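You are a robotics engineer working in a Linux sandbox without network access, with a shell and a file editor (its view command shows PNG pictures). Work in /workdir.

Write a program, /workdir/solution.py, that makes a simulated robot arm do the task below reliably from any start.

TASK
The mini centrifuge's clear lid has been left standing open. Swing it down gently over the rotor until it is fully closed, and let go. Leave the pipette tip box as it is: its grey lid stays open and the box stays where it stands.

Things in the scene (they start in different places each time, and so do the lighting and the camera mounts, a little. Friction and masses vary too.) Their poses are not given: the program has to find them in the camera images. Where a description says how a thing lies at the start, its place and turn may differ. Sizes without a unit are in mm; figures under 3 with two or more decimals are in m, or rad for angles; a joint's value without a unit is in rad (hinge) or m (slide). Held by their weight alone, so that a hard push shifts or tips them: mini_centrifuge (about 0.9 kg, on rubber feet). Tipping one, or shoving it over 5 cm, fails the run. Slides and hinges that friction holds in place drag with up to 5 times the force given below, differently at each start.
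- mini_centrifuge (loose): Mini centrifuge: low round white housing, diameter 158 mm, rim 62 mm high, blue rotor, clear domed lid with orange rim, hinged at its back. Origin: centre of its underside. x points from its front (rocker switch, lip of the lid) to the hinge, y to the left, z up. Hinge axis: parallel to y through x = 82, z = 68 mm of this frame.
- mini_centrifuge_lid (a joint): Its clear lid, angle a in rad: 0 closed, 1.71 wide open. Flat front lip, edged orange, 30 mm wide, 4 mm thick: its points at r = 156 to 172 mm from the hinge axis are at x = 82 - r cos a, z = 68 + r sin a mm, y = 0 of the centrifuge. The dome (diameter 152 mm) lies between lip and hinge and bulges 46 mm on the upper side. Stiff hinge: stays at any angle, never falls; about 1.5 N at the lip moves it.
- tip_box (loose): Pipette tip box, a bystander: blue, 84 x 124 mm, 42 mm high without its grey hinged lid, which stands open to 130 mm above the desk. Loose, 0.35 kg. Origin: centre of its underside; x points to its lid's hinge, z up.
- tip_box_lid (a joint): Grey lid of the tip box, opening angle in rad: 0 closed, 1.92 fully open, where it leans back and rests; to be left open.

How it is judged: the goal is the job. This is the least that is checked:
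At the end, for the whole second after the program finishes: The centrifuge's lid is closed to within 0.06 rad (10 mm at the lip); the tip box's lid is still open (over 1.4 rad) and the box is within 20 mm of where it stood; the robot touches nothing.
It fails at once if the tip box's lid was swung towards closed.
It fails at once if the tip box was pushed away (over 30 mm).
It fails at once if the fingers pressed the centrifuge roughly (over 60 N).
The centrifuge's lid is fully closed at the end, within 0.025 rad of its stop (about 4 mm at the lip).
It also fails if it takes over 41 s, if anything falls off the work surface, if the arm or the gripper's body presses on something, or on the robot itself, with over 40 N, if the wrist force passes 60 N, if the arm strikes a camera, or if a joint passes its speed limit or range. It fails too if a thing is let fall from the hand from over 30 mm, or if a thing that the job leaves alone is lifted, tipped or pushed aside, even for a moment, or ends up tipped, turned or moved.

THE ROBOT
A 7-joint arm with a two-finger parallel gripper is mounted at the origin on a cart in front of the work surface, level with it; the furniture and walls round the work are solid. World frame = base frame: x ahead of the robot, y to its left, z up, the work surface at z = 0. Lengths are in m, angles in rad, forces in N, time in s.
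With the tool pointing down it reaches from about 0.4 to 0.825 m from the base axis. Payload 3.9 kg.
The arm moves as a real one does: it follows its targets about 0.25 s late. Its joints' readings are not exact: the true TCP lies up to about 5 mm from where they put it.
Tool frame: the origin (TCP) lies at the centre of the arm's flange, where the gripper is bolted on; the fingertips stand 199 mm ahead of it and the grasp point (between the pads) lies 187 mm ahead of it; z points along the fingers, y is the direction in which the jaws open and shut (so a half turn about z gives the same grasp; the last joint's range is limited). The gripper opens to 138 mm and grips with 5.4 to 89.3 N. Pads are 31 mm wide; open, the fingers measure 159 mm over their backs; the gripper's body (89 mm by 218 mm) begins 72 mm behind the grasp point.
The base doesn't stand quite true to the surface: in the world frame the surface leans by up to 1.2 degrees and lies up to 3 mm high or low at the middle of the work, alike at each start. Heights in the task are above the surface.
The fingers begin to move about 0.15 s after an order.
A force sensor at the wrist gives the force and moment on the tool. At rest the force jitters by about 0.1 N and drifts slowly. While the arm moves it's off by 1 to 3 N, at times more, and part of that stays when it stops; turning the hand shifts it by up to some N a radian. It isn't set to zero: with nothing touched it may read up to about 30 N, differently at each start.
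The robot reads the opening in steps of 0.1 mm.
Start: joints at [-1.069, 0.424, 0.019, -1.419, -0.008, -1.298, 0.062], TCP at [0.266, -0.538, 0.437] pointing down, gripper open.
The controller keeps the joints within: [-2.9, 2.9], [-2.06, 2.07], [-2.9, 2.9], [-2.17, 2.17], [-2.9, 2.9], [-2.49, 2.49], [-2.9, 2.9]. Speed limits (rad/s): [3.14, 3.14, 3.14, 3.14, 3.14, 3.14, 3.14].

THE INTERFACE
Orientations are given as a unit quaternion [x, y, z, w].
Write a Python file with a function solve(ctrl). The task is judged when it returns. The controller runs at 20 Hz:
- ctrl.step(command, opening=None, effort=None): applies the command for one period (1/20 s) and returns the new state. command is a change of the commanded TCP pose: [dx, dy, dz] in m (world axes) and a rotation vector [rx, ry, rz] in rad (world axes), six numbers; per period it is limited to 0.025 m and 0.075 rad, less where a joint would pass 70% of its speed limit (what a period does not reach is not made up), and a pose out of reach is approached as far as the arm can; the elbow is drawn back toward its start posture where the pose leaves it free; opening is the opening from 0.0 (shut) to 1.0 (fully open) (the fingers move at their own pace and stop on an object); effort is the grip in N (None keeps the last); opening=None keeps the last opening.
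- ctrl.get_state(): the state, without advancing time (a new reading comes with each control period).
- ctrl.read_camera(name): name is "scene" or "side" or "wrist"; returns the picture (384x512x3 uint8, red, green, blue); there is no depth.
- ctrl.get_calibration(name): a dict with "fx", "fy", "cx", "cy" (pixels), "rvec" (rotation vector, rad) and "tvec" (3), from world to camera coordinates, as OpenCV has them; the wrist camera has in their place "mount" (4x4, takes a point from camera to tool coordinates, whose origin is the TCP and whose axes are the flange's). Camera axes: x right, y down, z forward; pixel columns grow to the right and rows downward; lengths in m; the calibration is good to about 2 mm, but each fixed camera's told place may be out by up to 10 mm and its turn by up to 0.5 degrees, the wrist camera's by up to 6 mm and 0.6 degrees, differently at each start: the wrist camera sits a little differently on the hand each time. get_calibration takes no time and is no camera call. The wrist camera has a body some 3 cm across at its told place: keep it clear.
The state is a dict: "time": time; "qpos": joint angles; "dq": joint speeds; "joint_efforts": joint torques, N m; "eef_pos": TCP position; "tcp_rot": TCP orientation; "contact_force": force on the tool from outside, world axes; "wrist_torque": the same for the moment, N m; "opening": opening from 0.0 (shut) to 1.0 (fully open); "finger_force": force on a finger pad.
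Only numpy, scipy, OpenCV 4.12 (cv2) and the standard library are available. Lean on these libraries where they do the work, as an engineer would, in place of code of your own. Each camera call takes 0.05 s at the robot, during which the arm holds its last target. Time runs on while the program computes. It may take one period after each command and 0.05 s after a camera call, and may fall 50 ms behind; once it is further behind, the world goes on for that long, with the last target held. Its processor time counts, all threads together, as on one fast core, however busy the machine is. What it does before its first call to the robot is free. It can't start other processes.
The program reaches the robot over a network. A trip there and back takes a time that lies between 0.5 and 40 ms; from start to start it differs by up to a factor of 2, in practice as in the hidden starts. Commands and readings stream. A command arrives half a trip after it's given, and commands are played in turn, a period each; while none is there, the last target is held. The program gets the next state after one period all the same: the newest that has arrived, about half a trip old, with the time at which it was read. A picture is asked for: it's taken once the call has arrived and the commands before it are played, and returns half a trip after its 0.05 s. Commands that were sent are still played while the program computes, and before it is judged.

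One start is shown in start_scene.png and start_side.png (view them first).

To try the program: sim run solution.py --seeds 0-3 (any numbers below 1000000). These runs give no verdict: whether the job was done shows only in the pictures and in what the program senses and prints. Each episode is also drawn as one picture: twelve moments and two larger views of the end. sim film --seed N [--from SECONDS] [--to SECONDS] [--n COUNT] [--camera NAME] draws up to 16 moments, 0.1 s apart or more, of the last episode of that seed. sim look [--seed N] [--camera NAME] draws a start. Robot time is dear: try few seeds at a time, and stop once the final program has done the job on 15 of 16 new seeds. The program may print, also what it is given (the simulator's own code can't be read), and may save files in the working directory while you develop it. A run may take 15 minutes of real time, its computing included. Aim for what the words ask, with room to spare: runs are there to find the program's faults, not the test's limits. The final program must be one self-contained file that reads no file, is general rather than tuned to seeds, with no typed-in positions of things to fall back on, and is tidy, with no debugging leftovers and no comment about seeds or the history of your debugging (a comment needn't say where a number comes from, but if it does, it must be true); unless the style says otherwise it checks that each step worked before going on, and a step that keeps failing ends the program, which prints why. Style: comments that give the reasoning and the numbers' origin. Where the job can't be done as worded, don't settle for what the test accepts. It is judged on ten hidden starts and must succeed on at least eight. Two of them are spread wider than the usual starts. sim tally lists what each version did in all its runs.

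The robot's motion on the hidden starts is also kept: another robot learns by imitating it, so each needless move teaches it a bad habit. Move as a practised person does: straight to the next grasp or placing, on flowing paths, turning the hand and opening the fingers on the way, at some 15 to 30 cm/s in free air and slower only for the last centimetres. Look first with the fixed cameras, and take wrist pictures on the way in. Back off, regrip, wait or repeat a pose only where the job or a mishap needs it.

View /workdir/start_scene.png

View /workdir/start_side.png

```bash
cd /workdir; ls -la; sim --help; sim run --help; sim look --help; sim film --help; nproc; python3 -c "import cv2,scipy,numpy;print(cv2.__version__,scipy.__version__,numpy.__version__)"; python3 -c "import matplotlib"
```

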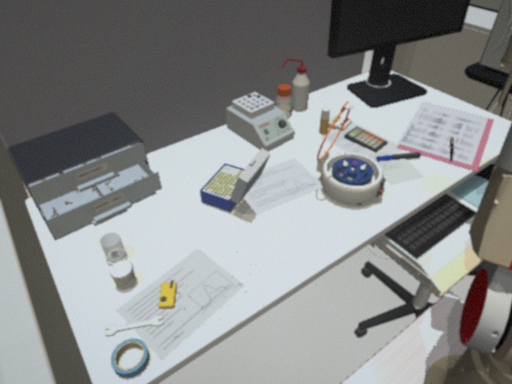

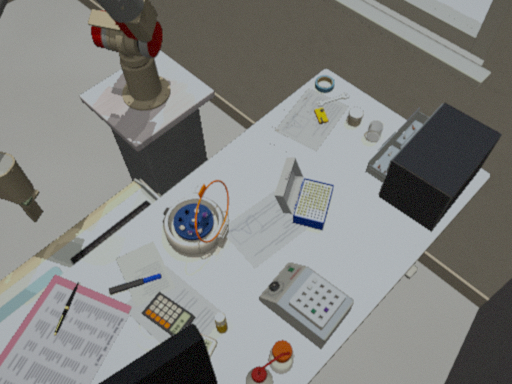

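```text
total 644
drwxr-xr-x  3 agent agent   4096 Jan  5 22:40 .
drwxr-xr-x 23 root  root    4096 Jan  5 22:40 ..
drwxr-xr-x  2 agent agent   4096 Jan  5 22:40 pics
-rw-r--r--  1 agent agent 322002 Jan  1  1970 start_scene.png
-rw-r--r--  1 agent agent 320919 Jan  1  1970 start_side.png
usage: sim [-h] {run,look,film,tally} ...

positional arguments:
  {run,look,film,tally}

options:
  -h, --help            show this help message and exit
usage: sim run [-h] [--seeds SEEDS] [--film] program

positional arguments:
  program

options:
  -h, --help     show this help message and exit
  --seeds SEEDS
  --film
usage: sim look [-h] [--seed SEED] [--camera CAMERA]

options:
  -h, --help       show this help message and exit
  --seed SEED
  --camera CAMERA
usage: sim film [-h] [--seed SEED] [--from START] [--to STOP] [--n N]
                [--camera CAMERA]

options:
  -h, --help       show this help message and exit
  --seed SEED
  --from START
  --to STOP
  --n N
  --camera CAMERA
4
4.12.0 1.16.1 2.3.5
Traceback (most recent call last):
  File "<string>", line 1, in <module>
    import matplotlib
ModuleNotFoundError: No module named 'matplotlib'
```

```bash
cd /workdir; ls -la . pics; sim tally; for s in 0 1 2; do sim look --seed $s; done; sim look --seed 0 --camera wrist; ls pics
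```

```text
.:
total 644
drwxr-xr-x  3 agent agent   4096 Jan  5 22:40 .
drwxr-xr-x 23 root  root    4096 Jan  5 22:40 ..
drwxr-xr-x  2 agent agent   4096 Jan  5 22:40 pics
-rw-r--r--  1 agent agent 322002 Jan  1  1970 start_scene.png
-rw-r--r--  1 agent agent 320919 Jan  1  1970 start_side.png

pics:
total 8
drwxr-xr-x 2 agent agent 4096 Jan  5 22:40 .
drwxr-xr-x 3 agent agent 4096 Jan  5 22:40 ..
no runs yet
picture: /workdir/pics/look_1.png
picture: /workdir/pics/look_2.png
picture: /workdir/pics/look_3.png
picture: /workdir/pics/look_4.png
look_1.png
look_2.png
look_3.png
look_4.png
```

View /workdir/pics/look_1.png

View /workdir/pics/look_2.png

View /workdir/pics/look_3.png

View /workdir/pics/look_4.png

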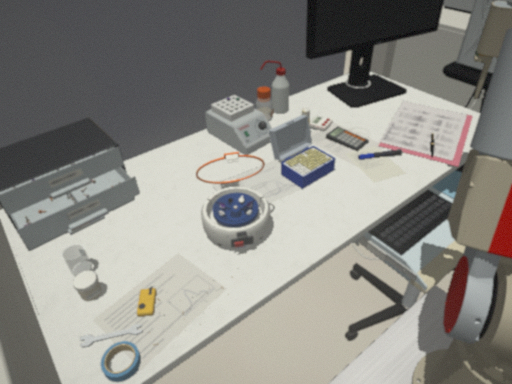

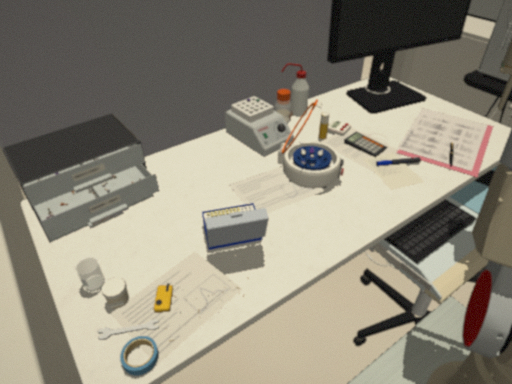

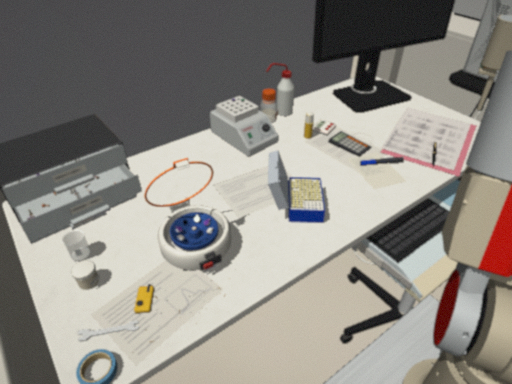

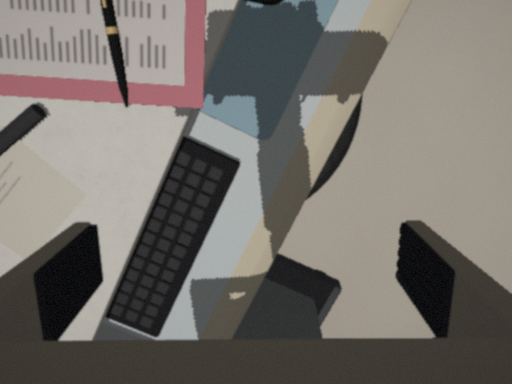

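```bash
cd /workdir; mkdir -p data; cat > probe.py <<'E'
import numpy as np, pickle, os, glob
def solve(ctrl):
    d={'state':ctrl.get_state()}
    for n in ('scene','side','wrist'):
        d[n]=(ctrl.read_camera(n),ctrl.get_calibration(n))
    k=abs(hash(d['scene'][0].tobytes()))%100000
    pickle.dump(d,open('/workdir/data/p%d.pkl'%k,'wb'))
    print(k)
    print(d['state'],[d[n][1] for n in ('scene','side','wrist')])
E
sim run probe.py --seeds 0-7 | cut -c1-2200; ls -lt data
```

```text
seed 0: ran (1.49 s)
  peaks (forces smoothed over 0.04 s; joint_speed as a share of its limit): {'wrist_N': 0.16, 'joint_speed': 0.0}
  printed:
    35280
    {'time': 0.0, 'qpos': array([-1.07417094,  0.42437331,  0.02604057, -1.42799886, -0.003459  ,
           -1.29459607,  0.06480622]), 'dq': array([-6.92361693e-05, -1.86259583e-03, -5.98860773e-05,  8.87382638e-04,
            2.94001196e-03,  4.82170610e-03,  5.38654154e-04]), 'joint_efforts': array([ -0.40853192, -42.30283299,  -0.83690587,  12.12070498,
            -0.84775554,  -0.20196316,   0.05135801]), 'eef_pos': array([ 0.26635029, -0.53611218,  0.43343592]), 'tcp_rot': array([ 8.48765970e-01, -5.28749261e-01, -5.60135531e-04, -4.49812707e-03]), 'contact_force': array([  7.15203386,  13.69398292, -22.93408908]), 'wrist_torque': array([ 0.42024076, -0.02671642,  0.11269882]), 'finger_force': 0.0, 'opening': 1.0000436109899693} [{'fx': 382.7683957826232, 'fy': 382.7683957826232, 'cx': 259.4081663146635, 'cy': 185.51389297965173, 'rvec': array([ 1.09449923, -2.29487498,  1.06678816]), 'tvec': array([0.31389824, 0.33393495, 0.60651592])}, {'fx': 495.0037191681463, 'fy': 495.0037191681463, 'cx': 263.21028041438024, 'cy': 191.97399583166865, 'rvec': array([ 2.41103228,  0.93437842, -0.30663924]), 'tvec': array([-0.38703602, -0.28553951,  1.59120935])}, {'fx': 409.28475744658374, 'fy': 409.28475744658374, 'cx': 261.8741845018124, 'cy': 183.74601793189984, 'mount': array([[-4.62667104e-04, -9.67755083e-01, -2.51892606e-01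,
             7.52257498e-02],
           [ 9.99998839e-01, -8.19839177e-05, -1.52178430e-03,
             7.05204095e-03],
           [ 1.45206335e-03, -2.51893018e-01,  9.67753997e-01,
             2.03161659e-02],
           [ 0.00000000e+00,  0.00000000e+00,  0.00000000e+00,
             1.00000000e+00]])}]
seed 1: ran (1.47 s)
  peaks (forces smoothed over 0.04 s; joint_speed as a share of its limit): {'wrist_N': 0.16, 'joint_speed': 0.0}
  printed:
    42532
    {'time': 0.0, 'qpos': array([-1.0741636 ,  0.42438004,  0.02603033, -1.42800617, -0.00345693,
           -1.29457665,  0.06479171]), 'dq': array([ 0.00031682, -0.00088215,  0.00497697,  0.00317127,  0.00327141,
            0.00281777,  0.00129501]), 'joint_efforts': array([ -0.40106296, -42.24725686,  -0.8101884 ,  12.18686216,
            -0.79824902,  -0.18061803,   0.05048783]), 'eef_pos': array([ 0.26635104, -0.53611357,  0.43342932]), 'tcp_rot': array([ 8.48769124e-01, -5.28744218e-01, -5.58256249e-04, -4.49598180e-03]), 'contact_force': array([  2.02483202, -13.09211007,  -5.9148697 ]), 'wrist_torque': array([ 0.03292737, -0.00497788,  0.00137473]), 'finger_force': 0.0, 'opening': 1.0000436109899693} [{'fx': 382.7683957826232, 'fy': 382.7683957826232, 'cx': 259.4081663146635, 'cy': 185.51389297965173, 'rvec': array([ 1.15908428, -2.25246624,  1.06499486]), 'tvec': array([0.34271247, 0.35237198, 0.59193466])}, {'fx': 495.0037191681463, 'fy': 495.0037191681463, 'cx': 263.21028041438024, 'cy': 191.97399583166865, 'rvec': array([ 2.41267816,  0.98199284, -0.30656025]), 'tvec': array([-0.37050375, -0.32057998,  1.61598466])}, {'fx': 409.28475744658374, 'fy': 409.28475744658374, 'cx': 261.8741845018124, 'cy': 183.74601793189984, 'mount': array([[-4.62667104e-04, -9.67755083e-01, -2.51892606e-01,
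             7.52259748e-02],
           [ 9.99998839e-01, -8.19839177e-05, -1.52178430e-03,
             7.05010201e-03],
           [ 1.45206335e-03, -2.51893018e-01,  9.67753997e-01,
             2.03102176e-02],
           [ 0.00000000e+00,  0.00000000e+00,  0.00000000e+00,
             1.00000000e+00]])}]
seed 2: ran (1.48 s)
  peaks (forces smoothed over 0.04 s; joint_speed as a share of its limit): {'wrist_N': 0.16, 'joint_speed': 0.0}
  printed:
    15071
    {'time': 0.0, 'qpos': array([-1.07415371,  0.42438029,  0.02603505, -1.42799955, -0.00346491,
           -1.29457076,  0.0647966 ]), 'dq': array([ 0.00421652,  0.00017119,  0.00370867, -0.00103728,  0.0029455 ,
            0.0014707 ,  0.00047893]), 'joint_efforts': array([-4.09534536e-01, -4.22982694e+01, -8.93251333e-01,  1.21200988e+01,
           -8.32529865e-01, -1.98191283e-01, -8.75637579e-03]), 'eef_pos': array([ 0.26635879, -0.53611313,  0.43343188]), 'tcp_rot': array([ 8.48772168e-01, -5.28739382e-01, -5.54226956e-04, -4.49053785e-03]), 'contact_force': array([ -0.535206  ,  -4.95829373, -19.69132503]), 'wrist_torque': array([ 0.14594727, -0.28194016,  0.06535476]), 'finger_force': 0.0, 'opening': 1.0000436109899693} [{'fx': 382.7683957826232, 'fy': 382.7683957826232, 'cx': 259.4081663146635, 'cy': 185.51389297965173, 'rvec': array([ 1.15064595, -2.27163131,  1.06649681]), 'tvec': array([0.30869403, 0.34420861, 0.61045323])}, {'fx': 495.0037191681463, 'fy': 495.0037191681463, 'cx': 263.21028041438024, 'cy': 191.97399583166865, 'rvec': array([ 2.41184188,  0.91460146, -0.28997356]), 'tvec': array([-0.43630824, -0.27763377,  1.6094053 ])}, {'fx': 409.28475744658374, 'fy': 409.28475744658374, 'cx': 261.8741845018124, 'cy': 183.74601793189984, 'mount': array([[-4.62667104e-04, -9.67755083e-01, -2.51892606e-01,
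             7.52180575e-02],
           [ 9.99998839e-01, -8.19839177e-05, -1.52178430e-03,
             7.04600323e-03],
           [ 1.45206335e-03, -2.51893018e-01,  9.67753997e-01,
             2.03042459e-02],
           [ 0.00000000e+00,  0.00000000e+00,  0.00000000e+00,
             1.00000000e+00]])}]
seed 3: ran (1.49 s)
  peaks (forces smoothed over 0.04 s; joint_speed as a share of its limit): {'wrist_N': 0.16, 'joint_speed': 0.0}
  printed:
    71137
    {'time': 0.0, 'qpos': array([-1.07416084,  0.42437897,  0.02602772, -1.42800038, -0.00344705,
           -1.29458052,  0.06479892]), 'dq': array([ 0.00283846,  0.00069223,  0.00160555, -0.0004226 ,  0.00166646,
           -0.0007925 ,  0.00013465]), 'joint_efforts': array([ -0.35311027, -42.27453652,  -0.86423564,  12.06934371,
            -0.83397474,  -0.1659335 ,   0.06208681]), 'eef_pos': array([ 0.26635283, -0.53611308,  0.43343193]), 'tcp_rot': array([ 8.48766584e-01, -5.28748274e-01, -5.54988344e-04, -4.49897988e-03]), 'contact_force': array([6.47495699, 0.01141526, 0.67782814]), 'wrist_torque': array([-0.00816956, -0.08856982,  0.04509105]), 'finger_force': 0.0, 'opening': 1.0000436109899693} [{'fx': 382.7683957826232, 'fy': 382.7683957826232, 'cx': 259.4081663146635, 'cy': 185.51389297965173, 'rvec': array([ 1.19459504, -2.24847392,  1.07823322]), 'tvec': array([0.31801745, 0.36311667, 0.60766593])}, {'fx': 495.0037191681463, 'fy': 495.0037191681463, 'cx': 263.21028041438024, 'cy': 191.97399583166865, 'rvec': array([ 2.4201114 ,  0.93837014, -0.26900959]), 'tvec': array([-0.4223264 , -0.30354564,  1.59053703])}, {'fx': 409.28475744658374, 'fy': 409.28475744658374, 'cx': 261.8741845018124, 'cy': 183.74601793189984, 'mount': array([[-4.62667104e-04, -9.67755083e-01, -2.51892606e-01,
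             7.52235503e-02],
           [ 9.99998839e-01, -8.19839177e-05, -1.52178430e-03,
             7.05016493e-03],
           [ 1.45206335e-03, -2.51893018e-01,  9.67753997e-01,
             2.03123867e-02],
           [ 0.00000000e+00,  0.00000000e+00,  0.00000000e+00,
             1.00000000e+00]])}]
seed 4: ran (1.49 s)
  peaks (forces smoothed over 0.04 s; joint_speed as a share of its limit): {'wrist_N': 0.16, 'joint_speed': 0.0}
  printed:
    88871
    {'time': 0.0, 'qpos': array([-1.07416187,  0.42438034,  0.02603298, -1.42799449, -0.0034554 ,
           -1.29458102,  0.06478298]), 'dq': array([ 0.00180749, -0.00194158,  0.00091453,  0.00151002,  0.00267899,
            0.00028499,  0.00012781]), 'joint_efforts': array([-3.89590073e-01, -4.23432475e+01, -8.84544967e-01,  1.21302908e+01,
           -8.59257018e-01, -1.25026427e-01, -2.22196886e-02]), 'eef_pos': array([ 0.26635448, -0.53611472,  0.43343353]), 'tcp_rot': array([ 8.48772402e-01, -5.28738965e-01, -5.54546492e-04, -4.49545081e-03]), 'contact_force': array([-16.15718119,  -1.385422  ,  -4.86772225]), 'wrist_torque': array([-0.05840986,  0.43354826,  0.11916114]), 'finger_force': 0.0, 'opening': 1.0000436109899693} [{'fx': 382.7683957826232, 'fy': 382.7683957826232, 'cx': 259.4081663146635, 'cy': 185.51389297965173, 'rvec': array([ 1.15508264, -2.28461875,  1.06850868]), 'tvec': array([0.32872781, 0.35570608, 0.62882515])}, {'fx': 495.0037191681463, 'fy': 495.0037191681463, 'cx': 263.21028041438024, 'cy': 191.97399583166865, 'rvec': array([ 2.4005326 ,  0.99621896, -0.28254506]), 'tvec': array([-0.38035668, -0.31873241,  1.60719942])}, {'fx': 409.28475744658374, 'fy': 409.28475744658374, 'cx': 261.8741845018124, 'cy': 183.74601793189984, 'mount': array([[-4.62667104e-04, -9.67755083e-01, -2.51892606e-01,
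             7.52286639e-02],
           [ 9.99998839e-01, -8.19839177e-05, -1.52178430e-03,
             7.05070338e-03],
           [ 1.45206335e-03, -2.51893018e-01,  9.67753997e-01,
             2.03097973e-02],
           [ 0.00000000e+00,  0.00000000e+00,  0.00000000e+00,
             1.00000000e+00]])}]
seed 5: ran (1.48 s)
  peaks (forces smoothed over 0.04 s; joint_speed as a share of its limit): {'wrist_N': 0.16, 'joint_speed': 0.0}
  printed:
    33242
    {'time': 0.0, 'qpos': array([-1.07416028,  0.42437256,  0.02603107, -1.42801158, -0.003454  ,
           -1.29459025,  0.06478076]), 'dq': array([ 0.0012759 , -0.00310943,  0.00292936,  0.00084623,  0.00283015,
           -0.00251586, -0.00140285]), 'joint_efforts': array([ -0.3664094 , -42.35674598,  -0.83360856,  12.04376234,
            -0.86928586,  -0.21199353,   0.07403779]), 'eef_pos': array([ 0.26635112, -0.53610812,  0.43343155]), 'tcp_rot': array([ 8.48772874e-01, -5.28738160e-01, -5.62623553e-04, -4.50000188e-03]), 'contact_force': array([  3.11190442, -16.09895683,  -3.15569464]), 'wrist_torque': array([-1.09834878, -0.12479912, -0.42784378]), 'finger_force': 0.0, 'opening': 1.0000436109899693} [{'fx': 382.7683957826232, 'fy': 382.7683957826232, 'cx': 259.4081663146635, 'cy': 185.51389297965173, 'rvec': array([ 1.13853703, -2.22926278,  1.10178275]), 'tvec': array([0.34513549, 0.36386696, 0.59186729])}, {'fx': 495.0037191681463, 'fy': 495.0037191681463, 'cx': 263.21028041438024, 'cy': 191.97399583166865, 'rvec': array([ 2.39424323,  0.92709788, -0.30754463]), 'tvec': array([-0.40942329, -0.2695364 ,  1.61667023])}, {'fx': 409.28475744658374, 'fy': 409.28475744658374, 'cx': 261.8741845018124, 'cy': 183.74601793189984, 'mount': array([[-4.62667104e-04, -9.67755083e-01, -2.51892606e-01,
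             7.52177002e-02],
           [ 9.99998839e-01, -8.19839177e-05, -1.52178430e-03,
             7.04714951e-03],
           [ 1.45206335e-03, -2.51893018e-01,  9.67753997e-01,
             2.03080352e-02],
           [ 0.00000000e+00,  0.00000000e+00,  0.00000000e+00,
             1.00000000e+00]])}]
seed 6: ran (1.48 s)
  peaks (forces smoothed over 0.04 s; joint_speed as a share of its limit): {'wrist_N': 0.16, 'joint_speed': 0.0}
  printed:
    96581
    {'time': 0.0, 'qpos': array([-1.0741716 ,  0.42437135,  0.0260308 , -1.42800353, -0.00346735,
           -1.29457203,  0.06479346]), 'dq': array([ 0.00274484, -0.00214826,  0.00128408,  0.00170529,  0.00220379,
            0.0001237 ,  0.00037782]), 'joint_efforts': array([-3.42458809e-01, -4.22501368e+01, -8.34534071e-01,  1.21306748e+01,
           -8.93843544e-01, -1.69703695e-01,  1.16856561e-02]), 'eef_pos': array([ 0.26634559, -0.5361161 ,  0.43343592]), 'tcp_rot': array([ 8.48767451e-01, -5.28746979e-01, -5.53586831e-04, -4.48778534e-03]), 'contact_force': array([-7.12667487, 18.23984588,  2.02610852]), 'wrist_torque': array([ 0.55866953,  0.28246308, -0.57663373]), 'finger_force': 0.0, 'opening': 1.0000436109899693} [{'fx': 382.7683957826232, 'fy': 382.7683957826232, 'cx': 259.4081663146635, 'cy': 185.51389297965173, 'rvec': array([ 1.11177775, -2.27597777,  1.07136074]), 'tvec': array([0.35255008, 0.35889178, 0.61893623])}, {'fx': 495.0037191681463, 'fy': 495.0037191681463, 'cx': 263.21028041438024, 'cy': 191.97399583166865, 'rvec': array([ 2.4191998 ,  0.91671214, -0.2736493 ]), 'tvec': array([-0.43155259, -0.27991651,  1.60218637])}, {'fx': 409.28475744658374, 'fy': 409.28475744658374, 'cx': 261.8741845018124, 'cy': 183.74601793189984, 'mount': array([[-4.62667104e-04, -9.67755083e-01, -2.51892606e-01,
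             7.52258175e-02],
           [ 9.99998839e-01, -8.19839177e-05, -1.52178430e-03,
             7.05030266e-03],
           [ 1.45206335e-03, -2.51893018e-01,  9.67753997e-01,
             2.03109489e-02],
           [ 0.00000000e+00,  0.00000000e+00,  0.00000000e+00,
             1.00000000e+00]])}]
seed 7: ran (1.47 s)
  peaks (forces smoothed over 0.04 s; joint_speed as a share of its limit): {'wrist_N': 0.16, 'joint_speed': 0.0}
  printed:
    81878
    {'time': 0.0, 'qpos': array([-1.07416891,  0.4243806 ,  0.02602924, -1.4280144 , -0.00345534,
           -1.29458787,  0.06479308]), 'dq': array([ 0.00269031, -0.00053748,  0.00429305, -0.00062564,  0.00263931,
            0.00184667, -0.00086082]), 'joint_efforts': array([ -0.2944952 , -42.33680627,  -0.92696577,  12.18210468,
            -0.86334329,  -0.26171317,   0.05544273]), 'eef_pos': array([ 0.26634611, -0.53611187,  0.43342576]), 'tcp_rot': array([ 8.48766981e-01, -5.28747605e-01, -5.66803782e-04, -4.50119944e-03]), 'contact_force': array([  3.8366372 , -12.80700591,   1.41192572]), 'wrist_torque': array([-0.3078954 , -0.10130002, -0.12575122]), 'finger_force': 0.0, 'opening': 1.0000436109899693} [{'fx': 382.7683957826232, 'fy': 382.7683957826232, 'cx': 259.4081663146635, 'cy': 185.51389297965173, 'rvec': array([ 1.12595169, -2.23134289,  1.10683456]), 'tvec': array([0.31489775, 0.35579492, 0.59448955])}, {'fx': 495.0037191681463, 'fy': 495.0037191681463, 'cx': 263.21028041438024, 'cy': 191.97399583166865, 'rvec': array([ 2.3880509 ,  0.95110604, -0.28534328]), 'tvec': array([-0.39182911, -0.28986363,  1.59328704])}, {'fx': 409.28475744658374, 'fy': 409.28475744658374, 'cx': 261.8741845018124, 'cy': 183.74601793189984, 'mount': array([[-4.62667104e-04, -9.67755083e-01, -2.51892606e-01,
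             7.52301087e-02],
           [ 9.99998839e-01, -8.19839177e-05, -1.52178430e-03,
             7.04955207e-03],
           [ 1.45206335e-03, -2.51893018e-01,  9.67753997e-01,
             2.03050932e-02],
           [ 0.00000000e+00,  0.00000000e+00,  0.00000000e+00,
             1.00000000e+00]])}]
8 run
total 13856
-rw-r--r-- 1 agent agent 1770993 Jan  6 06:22 p81878.pkl
-rw-r--r-- 1 agent agent 1770993 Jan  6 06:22 p96581.pkl
-rw-r--r-- 1 agent agent 1770993 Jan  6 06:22 p88871.pkl
-rw-r--r-- 1 agent agent 1770993 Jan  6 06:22 p33242.pkl
-rw-r--r-- 1 agent agent 1770993 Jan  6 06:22 p71137.pkl
-rw-r--r-- 1 agent agent 1770993 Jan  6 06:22 p35280.pkl
-rw-r--r-- 1 agent agent 1770993 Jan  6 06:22 p42532.pkl
-rw-r--r-- 1 agent agent 1770993 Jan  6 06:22 p15071.pkl
```

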